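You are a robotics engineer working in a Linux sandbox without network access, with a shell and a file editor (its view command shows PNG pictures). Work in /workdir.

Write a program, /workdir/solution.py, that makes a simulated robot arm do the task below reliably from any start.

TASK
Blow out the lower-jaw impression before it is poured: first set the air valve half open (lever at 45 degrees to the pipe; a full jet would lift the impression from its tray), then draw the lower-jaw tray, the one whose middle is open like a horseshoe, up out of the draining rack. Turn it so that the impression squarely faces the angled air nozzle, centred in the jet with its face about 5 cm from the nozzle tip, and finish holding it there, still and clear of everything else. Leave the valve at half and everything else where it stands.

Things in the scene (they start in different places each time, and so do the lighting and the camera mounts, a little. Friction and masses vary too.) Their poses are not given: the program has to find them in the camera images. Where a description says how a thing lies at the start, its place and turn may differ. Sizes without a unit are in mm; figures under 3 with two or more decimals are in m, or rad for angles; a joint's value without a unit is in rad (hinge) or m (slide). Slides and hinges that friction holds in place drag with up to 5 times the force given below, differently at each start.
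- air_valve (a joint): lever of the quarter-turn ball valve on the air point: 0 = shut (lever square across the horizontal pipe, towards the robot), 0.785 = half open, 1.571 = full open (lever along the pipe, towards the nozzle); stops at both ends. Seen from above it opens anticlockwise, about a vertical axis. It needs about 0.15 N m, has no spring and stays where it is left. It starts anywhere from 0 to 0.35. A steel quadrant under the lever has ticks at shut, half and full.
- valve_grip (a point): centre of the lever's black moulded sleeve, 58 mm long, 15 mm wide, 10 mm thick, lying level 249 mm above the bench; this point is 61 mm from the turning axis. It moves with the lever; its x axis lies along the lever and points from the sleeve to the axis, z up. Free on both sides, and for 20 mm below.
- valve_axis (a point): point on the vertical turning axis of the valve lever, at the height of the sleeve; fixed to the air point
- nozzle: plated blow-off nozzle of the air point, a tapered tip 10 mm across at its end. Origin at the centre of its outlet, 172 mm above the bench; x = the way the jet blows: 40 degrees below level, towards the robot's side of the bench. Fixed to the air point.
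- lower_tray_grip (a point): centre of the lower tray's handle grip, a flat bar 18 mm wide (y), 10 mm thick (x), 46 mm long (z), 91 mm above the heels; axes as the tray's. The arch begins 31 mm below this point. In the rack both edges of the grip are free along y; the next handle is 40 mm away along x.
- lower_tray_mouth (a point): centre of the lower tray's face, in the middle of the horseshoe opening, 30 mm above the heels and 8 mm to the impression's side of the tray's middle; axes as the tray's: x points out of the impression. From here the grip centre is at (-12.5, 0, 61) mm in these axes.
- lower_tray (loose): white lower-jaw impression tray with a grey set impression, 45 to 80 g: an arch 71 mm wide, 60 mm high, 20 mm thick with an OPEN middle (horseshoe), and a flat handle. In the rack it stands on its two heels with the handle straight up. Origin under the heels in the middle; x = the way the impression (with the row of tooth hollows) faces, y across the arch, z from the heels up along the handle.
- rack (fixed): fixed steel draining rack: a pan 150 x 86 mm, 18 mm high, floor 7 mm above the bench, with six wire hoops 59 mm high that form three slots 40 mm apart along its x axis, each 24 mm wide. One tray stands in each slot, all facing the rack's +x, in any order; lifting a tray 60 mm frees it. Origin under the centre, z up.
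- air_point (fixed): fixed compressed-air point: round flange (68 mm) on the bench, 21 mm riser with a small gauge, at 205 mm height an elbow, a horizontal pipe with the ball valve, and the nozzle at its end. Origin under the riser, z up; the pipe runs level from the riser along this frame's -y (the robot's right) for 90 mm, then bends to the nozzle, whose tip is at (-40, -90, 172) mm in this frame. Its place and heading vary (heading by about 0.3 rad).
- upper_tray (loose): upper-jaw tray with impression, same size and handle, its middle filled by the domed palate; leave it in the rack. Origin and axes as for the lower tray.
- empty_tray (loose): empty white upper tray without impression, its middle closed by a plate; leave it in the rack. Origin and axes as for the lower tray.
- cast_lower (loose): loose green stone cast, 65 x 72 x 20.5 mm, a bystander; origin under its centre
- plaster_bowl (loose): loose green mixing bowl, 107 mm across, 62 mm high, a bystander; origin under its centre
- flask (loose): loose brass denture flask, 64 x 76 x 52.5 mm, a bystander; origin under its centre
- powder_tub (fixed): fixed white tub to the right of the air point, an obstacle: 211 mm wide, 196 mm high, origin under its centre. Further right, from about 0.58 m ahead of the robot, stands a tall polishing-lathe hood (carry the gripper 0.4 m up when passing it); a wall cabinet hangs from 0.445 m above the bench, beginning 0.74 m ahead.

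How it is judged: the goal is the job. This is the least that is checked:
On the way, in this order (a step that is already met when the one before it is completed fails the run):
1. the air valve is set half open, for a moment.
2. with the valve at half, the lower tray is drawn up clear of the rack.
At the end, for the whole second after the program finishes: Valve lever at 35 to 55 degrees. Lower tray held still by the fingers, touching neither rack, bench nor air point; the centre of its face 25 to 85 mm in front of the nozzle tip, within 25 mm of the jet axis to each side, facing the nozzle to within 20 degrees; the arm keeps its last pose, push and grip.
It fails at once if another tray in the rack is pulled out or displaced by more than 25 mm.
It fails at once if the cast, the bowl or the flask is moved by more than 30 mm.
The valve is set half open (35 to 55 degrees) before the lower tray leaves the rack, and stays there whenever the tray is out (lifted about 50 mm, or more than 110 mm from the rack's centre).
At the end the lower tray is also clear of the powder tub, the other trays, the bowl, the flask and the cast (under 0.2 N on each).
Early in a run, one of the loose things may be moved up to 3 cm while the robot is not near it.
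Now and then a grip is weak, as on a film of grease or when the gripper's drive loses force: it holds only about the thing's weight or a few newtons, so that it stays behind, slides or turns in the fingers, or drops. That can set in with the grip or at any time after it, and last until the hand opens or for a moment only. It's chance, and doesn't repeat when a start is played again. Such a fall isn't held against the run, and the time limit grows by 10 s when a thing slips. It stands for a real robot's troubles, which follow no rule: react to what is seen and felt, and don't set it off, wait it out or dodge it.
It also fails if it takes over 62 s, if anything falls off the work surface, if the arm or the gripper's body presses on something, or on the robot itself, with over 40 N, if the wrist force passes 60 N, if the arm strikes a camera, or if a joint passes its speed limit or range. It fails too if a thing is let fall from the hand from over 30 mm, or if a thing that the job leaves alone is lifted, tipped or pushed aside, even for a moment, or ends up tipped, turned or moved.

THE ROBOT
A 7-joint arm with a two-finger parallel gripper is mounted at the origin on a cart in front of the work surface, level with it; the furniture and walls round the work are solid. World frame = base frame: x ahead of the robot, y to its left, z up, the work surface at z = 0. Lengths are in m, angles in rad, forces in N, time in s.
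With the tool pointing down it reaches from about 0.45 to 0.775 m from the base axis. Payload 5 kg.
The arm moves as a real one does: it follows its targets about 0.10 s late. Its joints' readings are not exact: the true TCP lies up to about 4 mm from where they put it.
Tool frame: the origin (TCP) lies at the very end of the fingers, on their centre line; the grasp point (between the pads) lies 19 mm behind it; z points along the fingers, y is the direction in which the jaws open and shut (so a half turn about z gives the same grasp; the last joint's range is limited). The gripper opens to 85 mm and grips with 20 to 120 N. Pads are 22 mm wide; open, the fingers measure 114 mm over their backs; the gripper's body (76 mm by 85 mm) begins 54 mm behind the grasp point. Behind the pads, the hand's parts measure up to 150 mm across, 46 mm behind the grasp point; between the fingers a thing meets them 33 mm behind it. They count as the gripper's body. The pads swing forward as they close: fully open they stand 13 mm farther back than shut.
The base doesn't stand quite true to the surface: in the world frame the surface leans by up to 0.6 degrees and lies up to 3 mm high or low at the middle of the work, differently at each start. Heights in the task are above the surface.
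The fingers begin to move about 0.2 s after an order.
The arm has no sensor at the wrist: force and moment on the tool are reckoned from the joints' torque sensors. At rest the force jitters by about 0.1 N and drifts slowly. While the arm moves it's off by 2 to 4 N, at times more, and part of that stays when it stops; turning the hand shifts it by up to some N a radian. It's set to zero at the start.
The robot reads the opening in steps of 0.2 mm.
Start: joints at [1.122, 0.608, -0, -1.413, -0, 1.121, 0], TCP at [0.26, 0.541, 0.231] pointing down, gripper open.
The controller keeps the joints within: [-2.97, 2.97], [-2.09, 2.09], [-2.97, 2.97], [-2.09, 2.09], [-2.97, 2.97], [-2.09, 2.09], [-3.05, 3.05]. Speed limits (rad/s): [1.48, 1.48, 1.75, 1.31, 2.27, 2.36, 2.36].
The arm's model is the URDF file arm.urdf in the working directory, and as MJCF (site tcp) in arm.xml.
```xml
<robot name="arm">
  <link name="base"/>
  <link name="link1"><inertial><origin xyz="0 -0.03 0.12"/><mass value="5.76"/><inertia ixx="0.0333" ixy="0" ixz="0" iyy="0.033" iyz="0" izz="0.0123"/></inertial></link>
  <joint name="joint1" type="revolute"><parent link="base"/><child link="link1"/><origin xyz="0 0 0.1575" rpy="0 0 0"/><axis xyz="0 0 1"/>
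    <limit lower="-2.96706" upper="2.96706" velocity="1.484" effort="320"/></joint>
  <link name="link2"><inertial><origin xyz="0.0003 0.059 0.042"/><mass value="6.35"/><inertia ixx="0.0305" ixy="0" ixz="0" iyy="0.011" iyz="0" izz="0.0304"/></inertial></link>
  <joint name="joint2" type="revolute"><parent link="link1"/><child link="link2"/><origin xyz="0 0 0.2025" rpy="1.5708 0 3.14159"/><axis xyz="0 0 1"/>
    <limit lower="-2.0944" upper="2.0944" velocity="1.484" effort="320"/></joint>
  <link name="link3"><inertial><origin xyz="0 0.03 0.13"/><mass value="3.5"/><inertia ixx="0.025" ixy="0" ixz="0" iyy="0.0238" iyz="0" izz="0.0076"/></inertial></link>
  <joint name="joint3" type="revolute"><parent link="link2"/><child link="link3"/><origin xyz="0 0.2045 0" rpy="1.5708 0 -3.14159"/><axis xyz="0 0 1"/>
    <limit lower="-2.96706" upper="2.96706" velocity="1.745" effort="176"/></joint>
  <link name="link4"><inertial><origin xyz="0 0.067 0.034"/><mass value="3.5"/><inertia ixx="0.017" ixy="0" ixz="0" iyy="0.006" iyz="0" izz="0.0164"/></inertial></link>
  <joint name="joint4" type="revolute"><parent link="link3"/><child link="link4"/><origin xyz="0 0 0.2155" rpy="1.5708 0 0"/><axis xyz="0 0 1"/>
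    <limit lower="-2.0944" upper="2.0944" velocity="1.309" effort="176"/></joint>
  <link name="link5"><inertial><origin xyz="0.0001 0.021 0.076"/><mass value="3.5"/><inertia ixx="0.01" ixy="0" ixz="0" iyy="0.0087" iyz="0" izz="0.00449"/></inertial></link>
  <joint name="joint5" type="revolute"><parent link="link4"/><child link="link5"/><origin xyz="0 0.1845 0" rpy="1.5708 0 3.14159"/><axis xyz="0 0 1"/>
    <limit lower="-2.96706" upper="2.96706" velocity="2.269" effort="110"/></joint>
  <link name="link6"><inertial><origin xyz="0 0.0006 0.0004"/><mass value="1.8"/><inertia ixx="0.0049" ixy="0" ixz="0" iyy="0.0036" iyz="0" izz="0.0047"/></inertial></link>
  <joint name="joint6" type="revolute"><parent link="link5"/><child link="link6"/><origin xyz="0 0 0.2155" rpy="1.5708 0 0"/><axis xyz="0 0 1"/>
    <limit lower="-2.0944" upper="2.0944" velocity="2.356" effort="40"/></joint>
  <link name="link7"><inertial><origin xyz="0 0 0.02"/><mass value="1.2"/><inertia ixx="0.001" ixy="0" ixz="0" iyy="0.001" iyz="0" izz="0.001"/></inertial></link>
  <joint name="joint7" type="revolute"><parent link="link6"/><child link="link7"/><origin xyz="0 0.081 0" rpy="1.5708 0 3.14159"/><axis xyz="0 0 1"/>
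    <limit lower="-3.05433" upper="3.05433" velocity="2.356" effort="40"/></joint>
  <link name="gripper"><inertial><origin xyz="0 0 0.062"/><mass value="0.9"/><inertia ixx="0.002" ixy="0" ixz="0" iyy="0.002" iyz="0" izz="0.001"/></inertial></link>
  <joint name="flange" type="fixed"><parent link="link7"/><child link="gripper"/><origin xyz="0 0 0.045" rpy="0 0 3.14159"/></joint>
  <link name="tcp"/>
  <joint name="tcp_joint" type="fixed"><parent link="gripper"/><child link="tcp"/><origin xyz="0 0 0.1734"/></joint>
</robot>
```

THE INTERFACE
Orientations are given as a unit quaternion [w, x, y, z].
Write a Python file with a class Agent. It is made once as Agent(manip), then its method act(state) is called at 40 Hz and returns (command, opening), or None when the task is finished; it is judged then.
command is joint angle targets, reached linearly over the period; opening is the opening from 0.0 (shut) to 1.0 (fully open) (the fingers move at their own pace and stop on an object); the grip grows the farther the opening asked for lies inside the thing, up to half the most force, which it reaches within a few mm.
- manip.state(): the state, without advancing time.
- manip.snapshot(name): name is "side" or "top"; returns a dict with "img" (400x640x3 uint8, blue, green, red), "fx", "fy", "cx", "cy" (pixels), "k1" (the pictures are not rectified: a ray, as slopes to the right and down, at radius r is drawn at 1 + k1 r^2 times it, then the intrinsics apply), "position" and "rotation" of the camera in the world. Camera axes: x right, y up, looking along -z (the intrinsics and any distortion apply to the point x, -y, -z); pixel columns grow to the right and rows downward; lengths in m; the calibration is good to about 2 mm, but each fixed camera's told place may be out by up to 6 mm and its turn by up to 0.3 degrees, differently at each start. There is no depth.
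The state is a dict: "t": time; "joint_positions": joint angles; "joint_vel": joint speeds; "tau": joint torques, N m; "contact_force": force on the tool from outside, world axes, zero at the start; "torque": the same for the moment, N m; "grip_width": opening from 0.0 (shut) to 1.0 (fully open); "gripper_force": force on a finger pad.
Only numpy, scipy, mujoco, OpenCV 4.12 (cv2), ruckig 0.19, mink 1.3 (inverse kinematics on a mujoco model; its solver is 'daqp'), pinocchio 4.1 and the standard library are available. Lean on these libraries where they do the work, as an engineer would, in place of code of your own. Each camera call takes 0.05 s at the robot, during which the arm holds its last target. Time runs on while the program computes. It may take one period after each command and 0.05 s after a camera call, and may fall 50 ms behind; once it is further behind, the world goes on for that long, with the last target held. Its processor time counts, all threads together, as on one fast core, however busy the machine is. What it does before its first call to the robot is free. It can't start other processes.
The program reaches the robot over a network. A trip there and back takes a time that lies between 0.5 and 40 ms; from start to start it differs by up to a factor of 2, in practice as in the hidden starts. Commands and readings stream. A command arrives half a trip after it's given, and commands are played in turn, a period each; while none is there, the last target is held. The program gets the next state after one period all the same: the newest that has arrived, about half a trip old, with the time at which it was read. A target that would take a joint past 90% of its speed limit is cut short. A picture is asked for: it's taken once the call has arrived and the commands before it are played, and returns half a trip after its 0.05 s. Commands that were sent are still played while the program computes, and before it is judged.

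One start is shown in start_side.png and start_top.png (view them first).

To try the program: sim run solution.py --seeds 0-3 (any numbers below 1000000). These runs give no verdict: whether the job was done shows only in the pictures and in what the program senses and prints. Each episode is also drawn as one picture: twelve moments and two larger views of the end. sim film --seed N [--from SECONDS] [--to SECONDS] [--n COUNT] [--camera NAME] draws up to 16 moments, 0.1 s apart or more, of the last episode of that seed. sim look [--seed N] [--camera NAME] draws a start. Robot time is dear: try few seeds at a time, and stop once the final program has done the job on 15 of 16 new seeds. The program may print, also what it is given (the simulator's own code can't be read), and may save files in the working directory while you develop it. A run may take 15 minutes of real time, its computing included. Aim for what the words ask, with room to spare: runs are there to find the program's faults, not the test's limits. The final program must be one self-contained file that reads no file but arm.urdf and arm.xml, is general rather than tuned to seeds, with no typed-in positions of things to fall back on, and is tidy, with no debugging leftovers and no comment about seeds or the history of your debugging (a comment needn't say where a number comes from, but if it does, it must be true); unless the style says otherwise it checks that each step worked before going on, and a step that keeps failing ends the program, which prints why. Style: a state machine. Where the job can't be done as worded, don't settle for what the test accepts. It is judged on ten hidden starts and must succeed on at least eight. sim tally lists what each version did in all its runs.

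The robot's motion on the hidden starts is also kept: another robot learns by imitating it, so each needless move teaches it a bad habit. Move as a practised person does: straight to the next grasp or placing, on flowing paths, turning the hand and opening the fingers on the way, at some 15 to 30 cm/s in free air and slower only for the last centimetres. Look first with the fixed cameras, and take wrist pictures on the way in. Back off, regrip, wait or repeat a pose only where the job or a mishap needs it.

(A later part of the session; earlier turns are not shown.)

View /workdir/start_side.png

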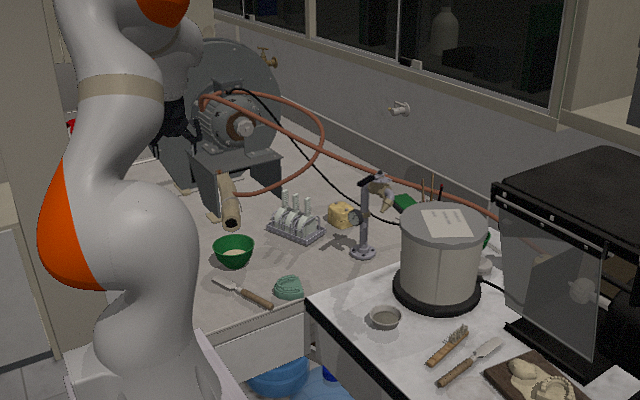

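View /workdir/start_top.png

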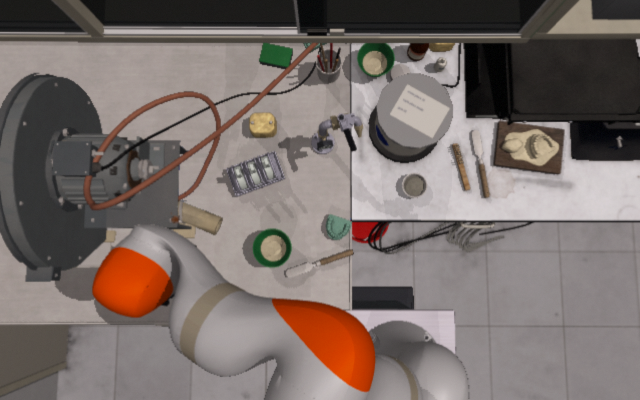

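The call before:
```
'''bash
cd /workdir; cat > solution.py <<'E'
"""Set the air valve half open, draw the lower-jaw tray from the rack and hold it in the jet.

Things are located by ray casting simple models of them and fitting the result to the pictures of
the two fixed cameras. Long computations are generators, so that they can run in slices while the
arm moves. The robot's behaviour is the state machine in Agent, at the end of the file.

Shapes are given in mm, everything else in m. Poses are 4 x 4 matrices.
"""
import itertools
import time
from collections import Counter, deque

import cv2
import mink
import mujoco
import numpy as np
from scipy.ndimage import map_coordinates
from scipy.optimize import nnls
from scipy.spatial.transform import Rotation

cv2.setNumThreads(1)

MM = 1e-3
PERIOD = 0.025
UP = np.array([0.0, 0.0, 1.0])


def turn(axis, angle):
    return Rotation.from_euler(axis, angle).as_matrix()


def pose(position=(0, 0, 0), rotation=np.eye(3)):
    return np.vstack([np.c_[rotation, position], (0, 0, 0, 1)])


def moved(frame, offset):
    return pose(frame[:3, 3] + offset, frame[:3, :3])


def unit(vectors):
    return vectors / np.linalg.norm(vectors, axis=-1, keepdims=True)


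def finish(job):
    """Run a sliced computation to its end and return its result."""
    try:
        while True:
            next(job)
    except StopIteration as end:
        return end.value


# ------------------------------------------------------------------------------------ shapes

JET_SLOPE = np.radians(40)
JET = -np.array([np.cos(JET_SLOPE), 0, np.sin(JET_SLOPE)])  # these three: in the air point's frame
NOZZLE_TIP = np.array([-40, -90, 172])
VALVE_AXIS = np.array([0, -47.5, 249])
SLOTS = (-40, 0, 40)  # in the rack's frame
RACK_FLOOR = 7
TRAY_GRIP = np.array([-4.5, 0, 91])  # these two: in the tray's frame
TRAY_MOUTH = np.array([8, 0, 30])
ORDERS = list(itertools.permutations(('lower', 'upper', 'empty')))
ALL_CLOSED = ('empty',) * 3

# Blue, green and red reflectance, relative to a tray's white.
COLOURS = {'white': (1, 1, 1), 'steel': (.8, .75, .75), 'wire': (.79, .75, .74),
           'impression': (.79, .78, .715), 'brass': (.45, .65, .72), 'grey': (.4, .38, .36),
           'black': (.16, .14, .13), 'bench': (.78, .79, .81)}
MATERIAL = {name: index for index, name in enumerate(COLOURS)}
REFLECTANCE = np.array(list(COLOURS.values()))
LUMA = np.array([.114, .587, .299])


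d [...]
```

        return (self.d.geom_xpos[:, None] + turned).reshape(-1, 3)

    def cast(self, eye, rays):
        n = len(rays)
        geoms, distances, normals = np.empty(n, np.int32), np.empty(n), np.empty(3 * n)
        mujoco.mj_multiRay(self.m, self.d, eye, rays.ravel(), None, True, -1, geoms, distances, normals, n, 10)
        return geoms, distances, normals.reshape(n, 3)

    def velocities(self, points, geoms):
        """Points x joints x 3: how points on the given geoms move with each joint."""
        slides = (self.m.jnt_type == mujoco.mjtJoint.mjJNT_SLIDE)[:, None]
        motion = np.where(slides, self.d.xaxis, np.cross(self.d.xaxis, points[:, None] - self.d.xanchor))
        return motion * self.moved_by[self.m.geom_bodyid[geoms]][..., None]


class Shadows:
    """Shadow maps of a model, in its own frame. A light's direction is given by its slopes (x/z, y/z)."""
    CELL, SIZE, BIAS = 1.5 * MM, 260, 2 * MM
    SLOPES = [s for s in itertools.product(np.arange(-10, 11) / 8, repeat=2) if np.hypot(*s) < 1.3]

    def __init__(self, model):
        grid = np.mgrid[-.1:.1:.9 * MM, -.1:.1:.9 * MM].reshape(2, -1).T
        points = []
        for direction in [(0, .01, 1), *itertools.product((-1, 1), (-.7, .7), (.7,))]:
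            eye = 2 * unit(np.array(direction))
            rays = unit(.05 * UP - eye + grid @ np.linalg.svd(eye[None])[2][1:])
            geoms, distances, _ = model.cast(eye, rays)
            points.append((eye + rays * distances[:, None])[geoms >= 0])
        points = np.vstack(points)
        points = points[np.unique(np.round(points / MM), axis=0, return_index=True)[1]]
        self.points = points[np.argsort(points[:, 2])].T.astype(np.float32)
        self.maps = {}

    def cells(self, points, slope):
        i, j = (((points[k] - float(slope[k]) * points[2]) / self.CELL + (self.SIZE + 1) / 2)
                .astype(np.int32).clip(0, self.SIZE - 1) for k in (0, 1))
        return i * self.SIZE + j

    def heights(self, slope):
        if slope not in self.maps:
            self.maps[slope] = np.full(self.SIZE ** 2, -1, np.float32)
            self.maps[slope][self.cells(self.points, slope)] = self.points[2]
        return self.maps[slope]

    def light(self, points, normals, slope):
        """How much of that light falls on surface points (3 x n)."""
        facing = np.maximum(unit(np.float32([*slope, 1])) @ normals, 0)
        lifted = points + self.BIAS * normals
        return facing * (self.heights(slope)[self.cells(lifted, slope)] < lifted[2] + self.BIAS)


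def blurred(image, sigma):
    return cv2.GaussianBlur(image, (0, 0), sigma)


def detail(image):
    """What is left of an image without its broad patches of light and shade."""
    return image - blurred(image, 2)


def tint(image, sigma):
    """Blue and red, less the brightness."""
    return blurred(image[..., ::2] - (image @ LUMA)[..., None], sigma)


class View:
    """A window of a picture round some points, and a model's likeness in it.

    shift is how far the picture lies, in pixels, from where the told calibration puts it. With
    shadows and lights set, the bench is drawn too; otherwise the background is filled in from round
    the model, on top of an earlier picture of the same place if one is given.
    """
    BORDER = 12

    def __init__(self, picture, points, shift=(0, 0), margin=5, samples=2, earlier=None):
        self.picture, self.samples, self.shift = picture, samples, np.array(shift, float)
        outline = picture.project(points) + self.shift
        limit = np.subtract(picture.image.shape[1::-1], self.BORDER)
        self.low = np.clip(outline.min(0) - margin, self.BORDER, limit - 8).astype(int)
        self.high = np.clip(outline.max(0) + margin + 1, self.low + 8, limit).astype(int)
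        self.image = self.crop(picture)
        self.behind = self.crop(earlier) if earlier else np.zeros_like(self.image)
        self.ray_shape = tuple((self.high - self.low)[::-1] * samples)
        grid = np.indices(self.ray_shape)[::-1].reshape(2, -1).T
        self.rays = picture.rays(self.low + (grid + .5) / samples - .5)
        self.gaze, *beside = picture.rays((self.low + self.high) / 2 + np.array([[0, 0], [1, 0], [0, 1]]))
        self.ray_step = beside - self.gaze
        self.shadows, self.lights = None, []

    def crop(self, picture, border=0):
        (left, upper), (right, lower) = self.low - border, self.high + border
        return picture.image[upper:lower, left:right]

    def develop(self, values):
        """Turn values per ray into values per pixel, with the camera's blur and sharpening."""
        values, n = values.astype(np.float32).reshape(*self.ray_shape, -1), self.samples
        values = sum(values[i::n, j::n] for i in range(n) for j in range(n)) / n ** 2
        image = cv2.GaussianBlur(values, (5, 5), .6)
        if self.picture.sharpened:
            image += .6 * (image - cv2.GaussianBlur(image, (7, 7), 1.2))
        return image.reshape(values.shape)

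    def trace(self, model):
        """Find what each ray meets; those that miss the model end on the bench."""
        eye, rays = self.picture.position, self.rays - self.shift @ self.ray_step
        parts = []
        for chunk in np.array_split(rays, len(rays) // 4000 + 1):
            parts.append(model.cast(eye, chunk))
            yield
        self.geoms, distances, self.normals = map(np.concatenate, zip(*parts))
        hit = self.geoms >= 0
        self.depth = np.where(hit, distances, -eye[2] / rays[:, 2])
        self.normals[~hit] = UP
        self.points = eye + rays * self.depth[:, None]
        self.material = np.where(hit, model.m.geom_user[self.geoms, 0], MATERIAL['bench']).astype(int)
        self.cover = self.develop(hit)[..., 0]
        if self.shadows:
            own = model.frame(1)
            self.own_normals = (own[:3, :3].T @ self.normals.T).astype(np.float32)
            self.own_points = (own[:3, :3].T @ (self.points - own[:3, 3]).T).astype(np.float32)
        yield

    def near(self, pixels):
        return cv2.dilate((self.cover > .2).astype(np.uint8), np.ones((2 * pixels + 1,) * 2, np.uint8)) > 0

    def layers(self, materials):
        """Rows x columns x materials x lights: each material's image under each light.

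        The lights are ambient, from the camera, from above, and those that cast shadows.
        """
        lights = [np.ones(len(self.rays)), -self.normals @ self.gaze, np.maximum(self.normals[:, 2], 0)]
        lights += [self.shadows.light(self.own_points, self.own_normals, slope) for slope in self.lights]
        lights = np.stack(lights, 1).astype(np.float32)
        return np.stack([self.develop(lights * (self.material == k)[:, None]) for k in materials], 2)

    def surroundings(self, image):
        """The image as it is away from the model, continued up to the model's outline."""
        clear = cv2.erode((np.abs(self.cover) < .03).astype(np.float32), np.ones((3, 3), np.uint8))
        known = np.dstack([image * clear[..., None], clear])
        spread = blurred(known, 1.2) + .01 * blurred(known, 4)
        return spread[..., :3] / (spread[..., 3:] + 1e-6)

    def paint(self):
        """Fit the lights' colours to the picture, and draw the traced model under them."""
        materials = np.union1d(self.material, MATERIAL['bench'])
        layers, uncovered = self.layers(materials), 1 - self.cover[..., None]
        if self.shadows:
            use, self.background = self.near(4), 0
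        else:
            use, self.background = self.cover > .3, self.behind + self.surroundings(self.image - self.behind)
            layers[:, :, -1] = 0
        seen = (self.image - uncovered * self.background)[use]
        flat = layers[use].reshape(len(seen), np.prod(layers.shape[2:]))
        mixes = np.kron(REFLECTANCE[materials].T[..., None], np.eye(layers.shape[3]))
        weights = np.ones(len(seen), np.float32)
        self.lamps = np.empty((layers.shape[3], 3))
        for _ in range(2):
            normal, right = (flat.T * weights) @ flat, (flat.T * weights) @ seen
            for channel, mix in enumerate(mixes):
                root = np.linalg.cholesky(mix.T @ normal @ mix + 1e-3 * np.eye(mix.shape[1]))
                self.lamps[:, channel] = nnls(root.T, np.linalg.solve(root, mix.T @ right[:, channel]))[0]
            # Each material may depart a little from the shared lighting (gloss, saturation).
            self.colours = REFLECTANCE[:, None] * self.lamps
            colours = self.colours[materials].reshape(-1, 3)
            colours += np.linalg.solve(normal + 10 * np.eye(len(normal)), right - normal @ colours)
            weights = 1 / (1 + ((seen - flat @ colours) ** 2).mean(1) / 15 ** 2)
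        self.colours[materials] = colours.reshape(len(materials), -1, 3)
        drawn = (layers.reshape(*self.cover.shape, -1) @ colours).astype(np.float32)
        if self.shadows:
            self.background = self.surroundings(self.image - drawn)
        self.likeness = drawn + uncovered * self.background

    def explained(self):
        """The share of the picture's contrast round the model that its likeness accounts for."""
        use = self.near(1)
        seen = self.image[use]
        return 1 - np.abs(seen - self.likeness[use]).mean() / np.abs(seen - np.median(seen, axis=0)).mean()

    def flow(self, model, use):
        """Pixels x joints x 2: how the nearest surface round each used pixel moves in the image."""
        depth = np.where(self.geoms >= 0, self.depth, np.inf)
        around = np.arange(-self.samples, 2 * self.samples)
        rows, columns = (np.clip(index[:, None] * self.samples + around, 0, size - 1)
                         for index, size in zip(np.nonzero(use), self.ray_shape))
        index = (rows[:, :, None] * self.ray_shape[1] + columns[:, None]).reshape(len(rows), -1)
        index = index[np.arange(len(index)), depth[index].argmin(1)]
        scale = self.picture.pixels_per_metre(np.median(self.points[index], axis=0))
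        return model.velocities(self.points[index], self.geoms[index]) @ scale

    def match(self, model, reach):
        """How well the model's detail matches the picture's, for each further shift (u, v) within reach."""
        yield from self.trace(model)
        use = self.near(2)
        plain = REFLECTANCE[self.material, 1] * (self.geoms >= 0)
        lit, steel = plain * np.maximum(self.normals[:, 2], 0), self.material == MATERIAL['steel']
        parts = detail(self.develop(np.c_[plain, lit * steel, lit * ~steel, self.geoms < 0]))[use]
        parts -= parts.mean(0)
        seen = detail(self.crop(self.picture, reach).mean(2))
        windows = np.lib.stride_tricks.sliding_window_view(seen, use.shape)[..., use]
        windows = windows - windows.mean(-1, keepdims=True)
        gains = np.maximum(windows @ np.linalg.pinv(parts).T, (0, 0, 0, -np.inf))
        accounted = (gains * (2 * windows @ parts - gains @ (parts.T @ parts))).sum(-1)
        return (accounted / ((windows ** 2).sum(-1) + 1)).T

    def register(self, model, reach):
        """Take up the best matching shift within reach, and return its score."""
        scores = yield from self.match(model, reach)
        self.shift += np.subtract(np.unravel_index(scores.argmax(), scores.shape), reach)
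        return scores.max()


def fit(model, views, spreads, blurs, shifts=0, shift_spread=1.5, expected=None):
    """Move the model's joints and the views' shifts until the likenesses match the pictures.

    The joints are held near expected (by default their present values) and the shifts near shifts,
    within the given spreads. Each entry of blurs is one Gauss-Newton step. Returns the quality of
    the worst view.
    """
    n = len(spreads)
    prior = np.r_[model.q if expected is None else expected, np.broadcast_to(shifts, (len(views), 2)).ravel()]
    stiffness = np.r_[spreads, [shift_spread] * (2 * len(views))] ** -2.0
    for blur in blurs:
        state = np.r_[model.q, np.ravel([view.shift for view in views])]
        normal, right = np.diag(stiffness), stiffness * (prior - state)
        for k, view in enumerate(views):
            yield from view.trace(model)
            use = view.cover > .05
            if not use.any():
                return 0
            view.paint()
            yield
            smooth, error = blurred(view.likeness, blur), blurred(view.image - view.likeness, blur)[use]
            gradient = np.stack([cv2.Sobel(smooth, -1, 1 - a, a, ksize=1, scale=.5)[use] for a in (0, 1)], -1)
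            flow = np.zeros((len(error), len(state), 2))
            flow[:, :n] = view.flow(model, use)
            flow[:, n + 2 * k:n + 2 * k + 2] = np.eye(2)
            weights = (1 + (error ** 2).mean(1) / 15 ** 2) ** -.25 / 20
            jacobian = (-gradient @ flow.transpose(0, 2, 1) * weights[:, None, None]).reshape(-1, len(state))
            normal += jacobian.T @ jacobian
            right += jacobian.T @ (error * weights[:, None]).ravel()
            yield
        state += 1.4 * np.linalg.solve(normal, right)  # over-relaxed: the robust weights shorten the steps
        model.q = state[:n]
        for view, shift in zip(views, state[n:].reshape(-1, 2)):
            view.shift = shift
    return min(view.explained() for view in views)


# ------------------------------------------------------------------------------------ finding things

FIXED = 1e-5  # the spread of a joint or shift that a fit is to leave alone
LEAST_QUALITY = .15


def find_bars(picture, feature, height, size, rim, step, headings):
    """The three best places in the arm's reach for a level rectangle that is richer in feature than its rim."""
    x, y = np.mgrid[.35:.75:step, -.1:.65:step]
    places = np.dstack([x, y, np.full_like(x, height)])
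    plan = cv2.remap(feature, picture.project(places).astype(np.float32), None, cv2.INTER_LINEAR)
    half = int((np.hypot(*size) / 2 + rim) / step) + 1
    offsets = np.mgrid[-half:half + 1, -half:half + 1].transpose(1, 2, 0) * step
    scores = []
    for heading in headings:
        outside = (np.abs(offsets @ turn('z', heading)[:2, :2]) - np.divide(size, 2)).max(-1)
        inner = np.clip(.5 - outside / step, 0, 1)
        outer = np.clip(.5 - (outside - rim) / step, 0, 1) - inner
        scores.append(cv2.filter2D(plan, -1, inner / inner.sum() - outer / outer.sum()))
        yield
    best, best_heading = np.max(scores, axis=0), np.argmax(scores, axis=0)
    found = []
    for _ in range(3):
        at = np.unravel_index(best.argmax(), best.shape)
        found.append((places[at], headings[best_heading[at]]))
        best[np.linalg.norm(places - places[at], axis=2) < size[0] / 2] = -np.inf
    return found


def find_air_point(side, top):
    """Starts from the lever's black sleeve. Returns the fit's quality, the joints and the two shifts."""
    darkness = -np.log(top.image.max(2) + 15)
    sleeves = yield from find_bars(top, darkness, VALVE_AXIS[2] * MM, (.058, .015), .008, .003,
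                                   np.radians(np.arange(-35, 90, 8)))
    model, starts = Model(air_point_shape()), []
    for (place, heading), lever in itertools.product(sleeves, (.08, .27)):
        origin = place + turn('z', heading) @ (.061, 0, 0) - turn('z', heading - lever) @ VALVE_AXIS * MM
        model.q = *origin[:2], heading - lever, lever
        views = [View(picture, model.corners(), margin=3, samples=1) for picture in (side, top)]
        score = (yield from views[0].register(model, 8)) + (yield from views[1].register(model, 2))
        starts.append((score, model.q, views))
    _, model.q, views = max(starts, key=lambda start: start[0])
    views = [View(view.picture, model.corners(), view.shift) for view in views]
    quality = yield from fit(model, views, (.05, .05, .5, .5), (1.5, 1.2, 1, .7, .6, .5))
    return quality, model.q, np.array([view.shift for view in views])


def find_hand(picture, hand, opening):
    """The fit's quality, and the picture's shift from where the joints' readings put the hand."""
    model = Model(body(hand_shape(opening), hand))
    rough = View(picture, model.corners(), margin=3, samples=1)
    yield from rough.register(model, 7)
    view = View(picture, model.corners(), rough.shift, margin=4)
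    quality = yield from fit(model, [view], (), (1, .7, .6), shift_spread=5)
    return quality, view.shift


def find_lever(side, air_point, shift, hand, opening):
    """The lever's angle, seen between the open fingers; hand is the pose at which the picture shows the hand."""
    model = Model(air_point_shape() + body(hand_shape(opening), hand), air_point)
    sweep = [model.frame(1) @ pose(VALVE_AXIS * MM, turn('z', angle)) @ (-.09, 0, 0, 1) for angle in (0, .8, 1.57)]
    view = View(side, np.array([model.frame(2)[:, 3], *sweep])[:, :3], shift, margin=7, samples=1)
    errors = {}
    for angle in np.arange(0, 1.3, .13):
        model.q = *air_point[:3], angle
        yield from view.trace(model)
        view.paint()
        errors[angle] = np.abs(view.image - view.likeness).sum() + np.abs(view.background * (1 - view.cover[..., None]) < 25).sum() * 20
    model.q = *air_point[:3], min(errors, key=errors.get)
    view = View(side, np.array([model.frame(2)[:, 3], *sweep])[:, :3], shift, margin=7)
    yield from fit(model, [view], (FIXED, FIXED, FIXED, .5), (.8, .6, .5), shift, FIXED)
    return model.q[3]


def find_lights(model, views, shadows):
    """Give the views the three lights whose shadows best explain the shading of upturned surfaces."""
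    points, normals, shade, groups = [], [], [], []
    for k, view in enumerate(views):
        view.shadows = shadows
        yield from view.trace(model)
        rows, columns = view.cover.shape
        index = np.arange(len(view.rays)).reshape(rows, view.samples, columns, view.samples)
        blocks, index = view.material[index], index[:, 0, :, 0]
        use = (blocks.min((1, 3)) == blocks.max((1, 3))) & view.near(10)
        use &= (view.normals[index, 2] > .6) & (view.material[index] != MATERIAL['wire'])
        index, level = index[use], np.log(view.image[use].mean(1) + 1)
        for material in np.unique(view.material[index]):
            same = view.material[index] == material
            level[same] = np.clip(level[same] - np.percentile(level[same], 80), -.8, .15)
        points.append(view.own_points[:, index])
        normals.append(view.own_normals[:, index])
        shade.append(level)
        groups.append(view.material[index] + k * len(MATERIAL))
    points, normals, shade, groups = map(np.hstack, (points, normals, shade, groups))
    known = np.c_[groups[:, None] == np.unique(groups), normals[2]].astype(np.float32)

    def shadings(slopes):
        rows = []
        for slope in slopes:
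            rows.append(shadows.light(points, normals, slope))
            yield
        return np.array(rows)

    def best(candidates):
        basis = np.linalg.qr(known)[0]
        novelty = np.einsum('ij,ij->i', candidates, candidates) - ((candidates @ basis) ** 2).sum(1)
        return np.argmax(candidates @ (shade - basis @ (shade @ basis)) / np.sqrt(novelty.clip(0) + 1))

    coarse = yield from shadings(shadows.SLOPES)
    lights = []
    for _ in range(3):
        x, y = shadows.SLOPES[best(coarse)]
        slopes = [(x + i / 24, y + j / 24) for i in (-1, 0, 1) for j in (-1, 0, 1)]
        fine = yield from shadings(slopes)
        choice = best(fine)
        lights.append(slopes[choice])
        known = np.c_[known, fine[choice]]
    for view in views:
        view.lights = lights


class Rack:
    """The rack's place and the evidence for each order of its trays.

    The trays are told apart by their backs, which face the side camera.
    """
    PLAY = (.2 * MM, .6 * MM) * 3

    def __init__(self):
        self.shadows = {order: Shadows(Model(rack_shape(order))) for order in [ALL_CLOSED, *ORDERS]}
        for slope in Shadows.SLOPES:
            self.shadows[ALL_CLOSED].heights(slope)
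        self.evidence = np.zeros(len(ORDERS))
        self.q = self.shifts = self.lights = None
        self.quality = 0

    @property
    def order(self):
        return ORDERS[self.evidence.argmax()]

    @property
    def lead(self):
        """By how much the best order beats the best one that has the lower tray in another slot."""
        slot = self.order.index('lower')
        return self.evidence.max() - self.evidence[[order[slot] != 'lower' for order in ORDERS]].max()

    def lower_tray(self):
        slot = self.order.index('lower')
        place = (SLOTS[slot] * MM + self.q[3 + 2 * slot], self.q[4 + 2 * slot], RACK_FLOOR * MM)
        return pose((*self.q[:2], 0), turn('z', self.q[2])) @ pose(place)

    def starts(self, pictures, shifts):
        """Rough places of the rack, best first, from its wiry texture in the top picture."""
        level = np.log(pictures[1].image.mean(2) + 10)
        edges = np.hypot(cv2.Sobel(level, -1, 1, 0, ksize=1), cv2.Sobel(level, -1, 0, 1, ksize=1))
        pans = yield from find_bars(pictures[1], blurred(edges.clip(.04, .14), 1), .018, (.155, .091), .015, .005,
                                    np.radians(np.arange(0, 180, 4)))
        model, starts, reach = Model(rack_shape(ALL_CLOSED)), [], 10
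        offsets = np.mgrid[-32:33, -32:33].reshape(2, -1).T * MM
        for place, heading in pans:
            model.q = *place[:2], heading, *[0] * 6
            scores = 0
            for picture, shift in zip(pictures, shifts):
                matches = yield from View(picture, model.corners(), shift, margin=3).match(model, reach)
                scores += map_coordinates(matches, (offsets @ picture.pixels_per_metre(place)[:2]).T + reach, order=1)
                yield
            for _ in range(2):
                offset = offsets[scores.argmax()]
                starts.append((scores.max(), np.r_[place[:2] + offset, model.q[2:]]))
                scores[np.linalg.norm(offsets - offset, axis=1) < 5 * MM] = 0
        return [q for _, q in sorted(starts, key=lambda start: -start[0])]

    def find(self, pictures, shifts):
        """Fit the rack to a side and a top picture whose shifts are roughly known, and weigh the orders."""
        model, fits = Model(rack_shape(ALL_CLOSED)), []
        for model.q in (yield from self.starts(pictures, shifts))[:2]:
            views = [View(picture, model.corners(), shift, margin=7) for picture, shift in zip(pictures, shifts)]
            yield from find_lights(model, views, self.shadows[ALL_CLOSED])
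            quality = yield from fit(model, views, (.05, .05, .5) + (FIXED,) * 6, (1.2, .8, .8), shifts, .05)
            fits.append((quality, model.q, views))
            if quality > .3:
                break
        _, model.q, views = max(fits, key=lambda entry: entry[0])
        yield from find_lights(model, views, self.shadows[ALL_CLOSED])
        self.q, self.lights = model.q, views[0].lights
        views[0].paint()
        self.evidence = yield from self.weigh_orders(views[0])
        self.quality = yield from self.refine(views, (.05, .05, .5) + self.PLAY, (.7, .6, .5, .5), shifts, .3)
        self.shifts = np.array([view.shift for view in views])
        self.evidence = yield from self.weigh_orders(views[0])

    def look_again(self, side):
        """Follow the trays within their slots in a later side picture, and add its evidence."""
        view = View(side, Model(rack_shape(self.order), self.q).corners(), self.shifts[0], margin=7)
        yield from self.refine([view], (FIXED,) * 3 + self.PLAY, (.6, .5), self.shifts[0], FIXED)
        self.evidence = self.evidence + (yield from self.weigh_orders(view))

    def refine(self, views, spreads, blurs, shifts, shift_spread):
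        model = Model(rack_shape(self.order), self.q)
        for view in views:
            view.shadows, view.lights = self.shadows[self.order], self.lights
        quality = yield from fit(model, views, spreads, blurs, shifts, shift_spread)
        self.q = model.q
        return quality

    def weigh_orders(self, whole):
        """Log likelihood of each order, from a painted side view; a view that fits badly counts for less.

        Only slivers of the two rear trays show. Edges are uncertain, and so are the shadows wherever
        light may fall directly; such pixels get a wider tolerance.
        """
        axes = turn('z', self.q[2])
        middles = np.array(list(itertools.product((-.05, .03), (-.022, .022), (.007, .052))))
        view = View(whole.picture, middles @ axes.T + (*self.q[:2], 0), whole.shift, margin=3, samples=3)
        view.lights = self.lights
        directions = unit(np.array([UP] + [(*slope, 1) for slope in self.lights])) @ axes.T
        likenesses, costs = [], []
        for order in ORDERS:
            view.shadows = self.shadows[order]
            yield from view.trace(Model(rack_shape(order), self.q))
            likeness = np.einsum('hwml,mlc->hwc', view.layers(range(len(MATERIAL))), whole.colours)
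            yield
            direct = np.maximum(view.normals @ directions.T + .1, 0) @ (whole.lamps[2:] @ LUMA)
            wire, steel = (view.material == MATERIAL[name] for name in ('wire', 'steel'))
            doubts = view.develop(direct[:, None] * np.c_[~(wire | steel), wire, steel]).clip(0)
            edges = np.hypot(*np.gradient(likeness @ LUMA))
            variance = 6 ** 2 + doubts ** 2 @ np.square((.15, .22, .18)) + (.22 * edges) ** 2
            bright = (view.image - likeness) @ LUMA
            # The camera's colour is coarser than its brightness, and part of a colour error only follows the latter.
            off = (tint(view.image, .6) - tint(likeness, 1.1)).reshape(-1, 2)
            follows = np.c_[np.ones(len(off)), blurred(bright, 1.1).ravel()]
            off = np.linalg.norm(off - follows @ np.linalg.lstsq(follows, off)[0], axis=1).reshape(bright.shape)
            costs.append(2.5 * np.log1p(bright ** 2 / variance / 4) + .5 * np.log(variance)
                         + 1.5 * np.log1p(off ** 2 / 2))
            likenesses.append(likeness)
            yield
        telling = np.ptp(likenesses, axis=0).max(-1) > 3
        return -np.array(costs)[:, telling].sum(1) * np.clip(whole.explained() / .55, 0, 1) ** 2


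def find_held_tray(pictures, earlier, hand, opening, tray):
    """Where the tray sits between the fingers: it can slide along the pads and turn about the jaws' axis.

    hand and tray are the expected poses. Returns the fit's quality and the tray's pose.
    """
    shifts = []
    for picture in pictures:
        shifts.append((yield from find_hand(picture, hand, opening))[1])
    pivot = pose((hand @ (0, 0, -.01, 1))[:3], tray[:3, :3])
    held = body(body(tray_shape('lower'), np.linalg.inv(pivot) @ tray), pivot, 'xzY')
    model = Model(held + body(hand_shape(opening), hand))
    around = pivot[:3, 3] + .1 * np.array(list(itertools.product((-1, 1), repeat=3)))
    views = [View(p, model.corners(), s, margin=8, earlier=e) for p, s, e in zip(pictures, shifts, earlier)]
    quality = yield from fit(model, views, (.004, .01, .5), (1.5, 1.2, 1, .7, .6), shifts, .2)
    return quality, model.frame(2)


# ------------------------------------------------------------------------------------ moving

class Arm:
    """Inverse kinematics that keeps the elbow up and the joints within their ranges and speeds."""
    SPEEDS = (1.48, 1.48, 1.75, 1.31, 2.27, 2.36, 2.36)

    def __init__(self):
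        model = mujoco.MjModel.from_xml_path('arm.xml')
        self.configuration = mink.Configuration(model)
        self.tool = mink.FrameTask('tcp', 'site', position_cost=1, orientation_cost=.3, lm_damping=1e-3)
        self.elbow = mink.PostureTask(model, cost=(0, 0, 3e-3, 0, 0, 0, 0), gain=.1)
        self.elbow.set_target(np.zeros(7))
        speeds = {f'joint{k + 1}': .85 * speed for k, speed in enumerate(self.SPEEDS)}
        self.limits = [mink.ConfigurationLimit(model, min_distance_from_limits=.03), mink.VelocityLimit(model, speeds)]

    def hand(self, q):
        self.configuration.update(np.array(q))
        return self.configuration.get_transform_frame_to_world('tcp', 'site').as_matrix()

    def step(self, q, hand):
        """The joint angles one period on from q, on the way to the given pose."""
        self.configuration.update(q)
        self.tool.set_target(mink.SE3.from_matrix(hand))
        speeds = mink.solve_ik(self.configuration, [self.tool, self.elbow], PERIOD, 'daqp', 1e-6, limits=self.limits)
        return q + speeds * PERIOD

    @staticmethod
    def reaches(hand):
        """Whether the wrist is at a distance from the shoulder that leaves the elbow some room."""
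        return .44 < np.linalg.norm((hand @ (0, 0, -.2994, 1))[:3] - (0, 0, .36)) < .8


class Path:
    """The hand's target: straight legs at set speeds, smoothed so that it flows from one into the next."""
    TURN_RATE = 1.15
    WINDOW = np.hanning(19)[1:-1]

    def __init__(self, hand):
        self.halt(hand)

    def halt(self, hand):
        self.legs = deque()
        self.trail = np.tile(self.flat(hand), (len(self.WINDOW), 1))

    @staticmethod
    def flat(hand):
        return np.r_[hand[:3, 3], Rotation.from_matrix(hand[:3, :3]).as_quat()]

    def go(self, *legs):
        """Replace the remaining legs with these: (pose, speed) each."""
        self.legs = deque((self.flat(hand), speed) for hand, speed in legs)

    def nudge(self, offset):
        self.trail[:, :3] += offset
        for end, _ in self.legs:
            end[:3] += offset

    @property
    def still(self):
        return not self.legs and np.ptp(self.trail, axis=0).max() < 1e-9

    @property
    def hand(self):
        mean = self.WINDOW @ self.trail / self.WINDOW.sum()
        return pose(mean[:3], Rotation.from_quat(mean[3:]).as_matrix())

    def advance(self):
        here, left = self.trail[-1].copy(), PERIOD
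        while self.legs and left > 0:
            end, speed = self.legs[0]
            end[3:] *= np.copysign(1, end[3:] @ here[3:])
            angle = 2 * np.arccos(min(end[3:] @ here[3:], 1))
            duration = max(np.linalg.norm(end[:3] - here[:3]) / speed, angle / self.TURN_RATE)
            if duration <= left:
                here = self.legs.popleft()[0]
            else:
                here += (end - here) * left / duration
                here[3:] = unit(here[3:])
            left -= duration
        self.trail = np.vstack([self.trail[1:], here])


def between(start, end, share):
    """The pose that lies the given share of the way from start to end."""
    swing = Rotation.from_matrix(end[:3, :3] @ start[:3, :3].T) ** share
    return pose(start[:3, 3] + share * (end[:3, 3] - start[:3, 3]), swing.as_matrix() @ start[:3, :3])


# ------------------------------------------------------------------------------------ the job

FAST, BRISK, SLOW = .28, .18, .1
POINTING_DOWN = np.diag([1.0, -1.0, -1.0])
FULL_OPENING, CLEAR_OPENING = 85, 48  # finger openings and widths, in mm
LEVER_WIDTH, HANDLE_WIDTH = 15, 18
HALF_OPEN = np.pi / 4
STAND_OFF = .05


def lever_grasp(air_point, angle):
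    """The hand on the sleeve; it leans back a little, which keeps the wrist clear of the wall cabinet."""
    return air_point @ pose(VALVE_AXIS * MM, turn('z', angle)) @ pose((-.066, 0, -.014), turn('y', -.14) @ POINTING_DOWN)


def handle_grasp(lean=0):
    """The hand on the handle, in the tray's frame."""
    return pose(TRAY_GRIP * MM, turn('y', lean)) @ pose((0, 0, -.016), POINTING_DOWN)


def in_jet(air_point, roll):
    """The tray squarely facing the nozzle, its handle rolled from upright towards the robot's left."""
    facing = turn('y', -JET_SLOPE) @ turn('x', -roll)
    return air_point @ pose(NOZZLE_TIP * MM + STAND_OFF * JET, facing) @ pose(-TRAY_MOUTH * MM)


class Failure(Exception):
    """A step has failed too often, or cannot be done."""


class Agent:
    """A state machine. Each state is a generator that yields once a period and returns the next state."""
    TRIES = 4
    THINKING_TIME = .012  # per period, for the computations that run while the arm moves

    def __init__(self, manip):
        self.manip = manip
        self.arm, self.rack = Arm(), Rack()
        self.jobs = deque()
        self.setbacks = Counter()
        self.hand_shift = None  # of the side picture, once the hand has been seen in it
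        self.state = manip.state()
        self.q = np.array(self.state['joint_positions'])
        self.home = self.arm.hand(self.q)
        self.path = Path(self.home)
        self.opening = FULL_OPENING
        self.machine = self.run()

    def act(self, state):
        began = time.process_time()
        self.state = state
        if next(self.machine, 'finished') == 'finished':
            return None
        self.path.advance()
        self.q = self.arm.step(self.q, self.path.hand)
        while self.jobs and time.process_time() - began < self.THINKING_TIME:
            if next(self.jobs[0], 'finished') == 'finished':
                self.jobs.popleft()
        return self.q, self.opening / FULL_OPENING

    def run(self):
        state = self.look
        try:
            while state:
                state = yield from state()
            print('Done: the valve is half open and the lower tray is held in the jet.')
        except Failure as failure:
            print(f'Stopped: {failure}.')

    def setback(self, reason, state):
        """Go on with the given state, unless this has gone wrong too often."""
        self.setbacks[reason] += 1
        if self.setbacks[reason] >= self.TRIES:
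            raise Failure(f'{reason}, {self.TRIES} times')
        print(f'At {self.state["t"]:.1f} s: {reason}.')
        return state

    # ---- senses

    @property
    def width(self):
        return self.state['grip_width'] * FULL_OPENING

    @property
    def force(self):
        return np.array(self.state['contact_force'])

    @property
    def hand(self):
        return self.arm.hand(self.state['joint_positions'])

    def picture(self, camera, shots=1):
        picture = Picture(camera, [self.manip.snapshot(camera) for _ in range(shots)])
        self.state = self.manip.state()
        return picture

    def for_the_arm(self, frame, shifts):
        """Correct a pose that was fitted with the given shifts for the cameras' and the arm's errors.

        The hand's own shift in the side picture tells most; along that camera's line of sight the top
        picture and the height of the bench decide.
        """
        side, top = (picture.pixels_per_metre(frame[:3, 3]).T for picture in self.first_pictures)
        known, spread = (0, (1.7, 1.7)) if self.hand_shift is None else (self.hand_shift, (.3, .6))
        spreads = np.r_[spread, 1.7, 1.7, 2.5 * MM]
        seen = np.r_[shifts[0] - known, shifts[1], 0]
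        return moved(frame, np.linalg.lstsq(np.vstack([side, top, UP]) / spreads[:, None], seen / spreads)[0])

    @property
    def air_point(self):
        return self.for_the_arm(pose((*self.air_joints[:2], 0), turn('z', self.air_joints[2])), self.air_shifts)

    def holds(self, width):
        return abs(self.width - width + .7) < 2.5

    # ---- pieces of motion

    def wait(self, done, limit=10):
        """Let periods pass until done() or the time limit; returns whether it was done."""
        for _ in range(round(limit / PERIOD)):
            if done():
                return True
            yield
        return False

    def move(self, *legs):
        """Returns as the last leg's end is near, with the hand still slowing down."""
        self.path.go(*legs)
        yield from self.wait(lambda: not self.path.legs)

    def settle(self):
        yield from self.wait(lambda: self.path.still and np.abs(self.state['joint_vel']).max() < .01, 1.5)

    def comply(self, axes, resting_force, threshold):
        """Give way to the force along the given axes (rows); returns what is left of it above the threshold."""
        force = axes @ (self.force - resting_force)
        excess = force - force.clip(-threshold, threshold)
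        self.path.nudge(excess @ axes * .6 * MM * PERIOD)
        return np.linalg.norm(excess)

    def close_fingers(self, opening, axes, threshold):
        """Close on a thing while the hand comes to rest, giving way until the force on it has eased."""
        yield from self.wait(lambda: np.ptp(self.path.trail[:, :3], axis=0).max() < .015)
        self.opening, before = opening, self.width
        yield from self.wait(lambda: self.width < before - 8, .6)
        self.resting_force, widths = self.force, deque([np.inf], 3)

        def gripped():
            widths.append(self.width)
            return self.comply(axes, self.resting_force, threshold) < 2 and np.ptp(widths) < .3
        yield from self.wait(gripped, 1.5)

    def open_fingers(self):
        self.opening = CLEAR_OPENING
        yield from self.wait(lambda: self.width > CLEAR_OPENING - 1.5, 1.5)

    # ---- states

    def look(self):
        yield
        self.first_pictures = self.picture('side', 2), self.picture('top')
        quality, self.air_joints, self.air_shifts = finish(find_air_point(*self.first_pictures))
        if quality < LEAST_QUALITY or not -.15 < self.air_joints[3] < 1.7:
            return self.setback('the air point was not found', self.look)
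        self.lever = self.air_joints[3]
        self.jobs.append(self.rack.find(self.first_pictures, self.air_shifts))
        return self.reach_lever

    def reach_lever(self):
        # Aiming a little to the open side keeps the closing fingers from jamming the lever against its stop.
        self.lever = max(self.lever, .09)
        grasp = lever_grasp(self.air_point, self.lever)
        self.opening = CLEAR_OPENING
        if np.linalg.norm(self.hand[:3, 3] - grasp[:3, 3]) > .015:
            yield from self.move((grasp @ pose((-.025, 0, -.05)), FAST), (grasp, SLOW))
        else:
            yield from self.move((grasp, SLOW))
        return self.grip_lever

    def grip_lever(self):
        yield from self.close_fingers(LEVER_WIDTH - 1.5, self.path.hand[:3, 1:2].T, 15)
        if not self.holds(LEVER_WIDTH):
            return self.setback('the fingers did not close on the lever', self.check_lever)
        side = self.picture('side', 2)
        quality, shift = finish(find_hand(side, self.hand, self.width))
        if quality > LEAST_QUALITY:
            self.hand_shift = shift
        self.jobs.append(self.rack.look_again(side))
        return self.turn_lever

    def turn_lever(self):
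        air_point = self.air_point
        arc = [lever_grasp(air_point, angle) for angle in np.linspace(self.lever, HALF_OPEN, 7)]
        # The turn starts where the hand is, and takes up the corrected place of the valve on the way.
        error = self.path.hand[:3, 3] - arc[0][:3, 3]
        along_lever = unit(arc[-1][:3, 0] * (1, 1, 0))
        kept = np.outer(along_lever, along_lever) + np.outer(UP, UP)
        self.path.go(*[(moved(hand, error + k / 6 * (kept @ error - error)), SLOW) for k, hand in enumerate(arc)])

        def turned():
            self.comply(self.path.hand[:3, :1].T, self.resting_force, 6)
            return not self.path.legs
        yield from self.wait(turned)
        yield from self.wait(lambda: np.ptp(self.path.trail[:, :3], axis=0).max() < 2 * MM)
        return self.check_lever

    def check_lever(self):
        yield from self.open_fingers()
        side = self.picture('side')
        seen_hand = moved(self.hand, self.air_point_offset())
        self.lever = finish(find_lever(side, self.air_joints, self.air_shifts[0], seen_hand, self.width))
        if abs(self.lever - HALF_OPEN) > np.radians(5):
            return self.setback('the lever is not at half', self.reach_lever)
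        return self.reach_rack

    def air_point_offset(self):
        return np.r_[self.air_joints[:2], 0] - self.air_point[:3, 3]

    def reach_rack(self):
        clear = self.path.hand @ pose((-.015, 0, -.045))
        self.path.go((clear, BRISK))
        yield from self.wait(lambda: self.rack.shifts is not None)
        if self.rack.quality < LEAST_QUALITY:
            raise Failure('the rack was not found')

        def grasp():
            return self.for_the_arm(self.rack.lower_tray(), self.rack.shifts) @ handle_grasp()
        above = between(clear, grasp(), .85)
        above[2, 3] = clear[2, 3] - .01
        yield from self.move(*[(clear, BRISK)] * len(self.path.legs), (above, FAST))
        yield from self.wait(lambda: not self.jobs)
        self.grasp = grasp()
        return self.reach_handle

    def reach_handle(self):
        yield from self.move((self.grasp @ pose((0, 0, -.06)), FAST), (self.grasp @ pose((0, 0, -.025)), BRISK),
                             (self.grasp, SLOW))
        return self.grip_handle

    def grip_handle(self):
        yield from self.close_fingers(HANDLE_WIDTH - 9, np.eye(3)[:2], 3)
        if not self.holds(HANDLE_WIDTH):
            return self.setback('the fingers did not close on the handle', self.find_tray)
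        self.in_hand = np.linalg.inv(handle_grasp())
        return self.draw_tray

    def draw_tray(self):
        start = self.path.hand
        self.path.go((moved(start, .02 * UP), SLOW), (moved(start, .135 * UP), BRISK))

        def drawn():
            if self.hand[2, 3] < start[2, 3] + .045:
                self.comply(np.eye(3)[:2], self.resting_force, 4)
            return not self.path.legs or not self.holds(HANDLE_WIDTH)
        yield from self.wait(drawn)
        if not self.holds(HANDLE_WIDTH):
            return self.setback('the tray slipped out of the fingers', self.find_tray)
        return self.present_tray

    def present_tray(self):
        # With the handle upright the wrist would come too near the shoulder, so the tray is rolled in the jet.
        air_point = self.air_point
        for roll in np.radians(np.arange(25, 80, 3)):
            goal = in_jet(air_point, roll) @ np.linalg.inv(self.in_hand)
            before = moved(goal, air_point[:3, :3] @ (-.04, .06, .035))
            if self.arm.reaches(goal) and self.arm.reaches(before):
                break
        else:
            raise Failure('the place in the jet is out of reach')
        before[:3, :3] = between(self.path.hand, goal, .82)[:3, :3]
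        self.path.go((before, FAST), (goal, BRISK))
        yield from self.wait(lambda: self.path.still or not self.holds(HANDLE_WIDTH))
        if not self.holds(HANDLE_WIDTH):
            return self.setback('the tray slipped out of the fingers', self.find_tray)
        return self.check_tray

    def check_tray(self):
        yield from self.settle()
        pictures = self.picture('side'), self.picture('top')
        hand = self.hand
        quality, tray = finish(find_held_tray(pictures, self.first_pictures, hand, self.width, hand @ self.in_hand))
        return None

    def find_tray(self):
        self.path.go()
        yield from self.settle()
        raise Failure('the tray is lost')
E
cat > dev/fake.py <<'E'
# Kinematic stand-in for the robot: checks paths for clearance and joint speed over the fitted layouts.
import os,sys,pickle
os.environ['OMP_NUM_THREADS']='1'; os.chdir('/workdir'); sys.path.insert(0,'/workdir')
import numpy as np, mujoco, solution as S
from multiprocessing import Pool
np.set_printoptions(precision=2,suppress=True,linewidth=200)
F=pickle.load(open('dev/fits.pkl','rb')); Q0=np.array([1.122,.608,0,-1.413,0,1.121,0])
def gen(v):
    return v
    yield
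class Manip:
    def __init__(s,i): s.d=pickle.load(open(f'data/s{i}.pkl','rb')); s.q=Q0.copy(); s.w=85.; s.t=0; s.v=Q0*0; s.ops=[1.]*8
    def state(s): return dict(t=s.t,joint_positions=s.q.copy(),joint_vel=s.v,contact_force=np.zeros(3),grip_width=s.w/85,gripper_force=60.)
    def snapshot(s,n): return s.d[n][0]
    def step(s,q,op):
        s.v=(q-s.q)*.2/.025; s.q=s.q+s.v*.025; s.t+=.025; s.ops.append(op); tgt=s.ops.pop(0)*85; tgt=max(tgt,14.4 if tgt>12 else 17.2); s.w+=np.clip(tgt-s.w,-3.7,3.7)
class Rack(S.Rack):
    def __init__(s): s.evidence=None; s.shifts=None
    def find(s,p,sh): s.q=s.f['rack']; s.shifts=np.zeros((2,2)); s.quality=1; s.evidence=np.array([o.index('lower')==s.slot for o in S.ORDERS])*1.; yield
    def look_again(s,p): yield
S.Rack=Rack; S.print=lambda *a:None
def gap(m,A,B):
    return min(mujoco.mj_geomDistance(m.m,m.d,a,b,.06,None) for a in A for b in B if np.linalg.norm(m.d.geom_xpos[a]-m.d.geom_xpos[b])-m.m.geom_rbound[a]-m.m.geom_rbound[b]<.06 or (a,b)==(A[0],B[0]))
TRAY=S.box('white',(0,0,18),(20,71,36))+S.rod('white',(-10,0,27),(10,0,27),33)+S.box('white',(-4.5,0,87),(10,18,54))
WRIST=S.rod('steel',(0,0,-240),(0,0,-175),52)+S.rod('steel',(0,0,-300),(0,0,-299),75,'capsule')
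def scene(f,slot,hand,w,tray,lever):
    q=f['rack']; R=S.pose((*q[:2],0),S.turn('z',q[2]))
    rack=S.box('steel',(0,0,9),(150,86,18))+''.join(S.box('steel',(x,0,33),(32,78,66))+S.box('white',(x-4.5,0,90),(10,18,62)) for k,x in enumerate(S.SLOTS) if k!=slot)
    fixed=S.rod('steel',(660,-20,0),(660,-20,196),105)+S.box('steel',(940,200,745),(400,1000,600))+S.box('steel',(500,200,-10),(600,900,20))
    m=S.Model(S.air_point_shape()+S.body(rack,R)+S.body(fixed)+S.body(S.hand_shape(w)+WRIST+(S.body(TRAY,tray) if tray is not None else ''),hand),(*f['air'][:3],lever))
    b=m.m.geom_bodyid; mov=np.nonzero(b>=5)[0]
    return [gap(m,mov,np.nonzero(b==k)[0]) for k in (1,2,3,4)]
def go(a):
    i,slot=a; f=F[i]; man=Manip(i); Rack.f=f; Rack.slot=slot; cur=['']
    S.find_air_point=lambda *a:gen((1,f['air'],np.zeros((2,2)))); S.find_hand=lambda *a:gen((1,np.zeros(2))); S.find_lever=lambda *a:gen(.785)
    S.find_held_tray=lambda p,e,h,o,t:gen((1,t))
    class A(S.Agent):
        def run(s):
            st=s.look
            while st: cur[0]=st.__name__; st=yield from st()
    ag=A(man); out={}; q=Q0; k=0
    while (c:=ag.act(man.state())):
        sp=np.abs(c[0]-q)/.025/S.Arm.SPEEDS; q=c[0]; man.step(*c); k+=1; o=out.setdefault(cur[0],dict(t=0,sp=0,gap=np.ones(4),err=0,lim=9))
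        o['t']+=.025; o['sp']=max(o['sp'],sp.max()); o['err']=max(o['err'],np.linalg.norm(ag.arm.hand(q)[:3,3]-ag.path.hand[:3,3])); o['lim']=min(o['lim'],([2.97,2.09]*3+[3.05]-abs(q)).min())
        if k%3==0:
            held=cur[0] in('draw_tray','present_tray','check_tray')
            o['gap']=np.minimum(o['gap'],scene(f,slot,ag.arm.hand(man.q),man.w,ag.in_hand if held else None,f['air'][3] if cur[0] in('reach_lever','grip_lever') else .785))
    return out
if __name__=='__main__':
    A=np.array([f['air'] for f in F]); Rk=np.array([f['rack'][:3] for f in F]); key=np.c_[A,A[:,0]+A[:,1],A[:,0]-A[:,1],np.linalg.norm(A[:,:2]-Rk[:,:2],axis=1),A[:,0]-Rk[:,0],A[:,0]-.1*A[:,2],Rk[:,2]-A[:,2]]
    ids=sorted(set(np.argsort(key,0)[[0,1,-2,-1]].ravel())); jobs=[(i,s) for i in ids for s in(0,2)]; R=Pool(4).map(go,jobs,1)
    print(len(jobs),'gaps: air point, lever, rack, fixed')
    for n in R[0]:
        G=np.array([r[n]['gap'] for r in R])*1e3; g=lambda k:np.array([r[n][k] for r in R])
        print(f"{n:14s} t {g('t').mean():.2f} speed {g('sp').max():.2f} err {g('err').max()*1e3:.1f} lim {g('lim').min():.2f}",G.min(0).round(),[jobs[k] for k in G.argmin(0)])
E
time python dev/fake.py | sed 's/np.int64//g'
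```

```text
48 gaps: air point, lever, rack, fixed
look           t 0.02 speed 0.00 err 0.0 lim 0.68 [1000. 1000. 1000. 1000.] [((3), 0), ((3), 0), ((3), 0), ((3), 0)]
reach_lever    t 2.19 speed 0.45 err 0.0 lim 0.20 [47.  0. 60. 60.] [((65), 0), ((25), 0), ((3), 0), ((3), 0)]
grip_lever     t 0.69 speed 0.15 err 0.0 lim 0.24 [  0. -19.  60.  57.] [((15), 0), ((104), 0), ((3), 0), ((126), 0)]
turn_lever     t 0.92 speed 0.66 err 0.0 lim 0.25 [  0. -20.  60.  39.] [((15), 0), ((70), 0), ((3), 0), ((49), 0)]
check_lever    t 0.43 speed 0.02 err 0.0 lim 0.31 [ 0. -2. 60. 38.] [((3), 0), ((161), 0), ((3), 0), ((49), 0)]
reach_rack     t 1.20 speed 0.51 err 0.1 lim 0.30 [ 0.  0. 60. 40.] [((70), 0), ((3), 0), ((3), 0), ((49), 0)]
reach_handle   t 0.93 speed 0.52 err 0.1 lim 0.55 [38. 40. 26. 60.] [((25), 0), ((100), 0), ((15), 2), ((3), 0)]
grip_handle    t 0.73 speed 0.12 err 0.0 lim 0.58 [23. 57.  0. 60.] [((34), 0), ((3), 0), ((34), 0), ((3), 0)]
draw_tray      t 0.85 speed 0.18 err 0.0 lim 0.58 [ 30.  57. -17.   0.] [((34), 0), ((3), 0), ((161), 2), ((3), 0)]
present_tray   t 2.49 speed 0.85 err 10.8 lim 0.03 [ 0. 60. -1. -3.] [((65), 2), ((3), 0), ((25), 2), ((49), 0)]
check_tray     t 0.73 speed 0.31 err 0.0 lim 0.08 [45. 60. 48. -7.] [((161), 0), ((3), 0), ((3), 2), ((49), 0)]

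real	0m34.255s
user	2m1.021s
sys	0m3.629s
```

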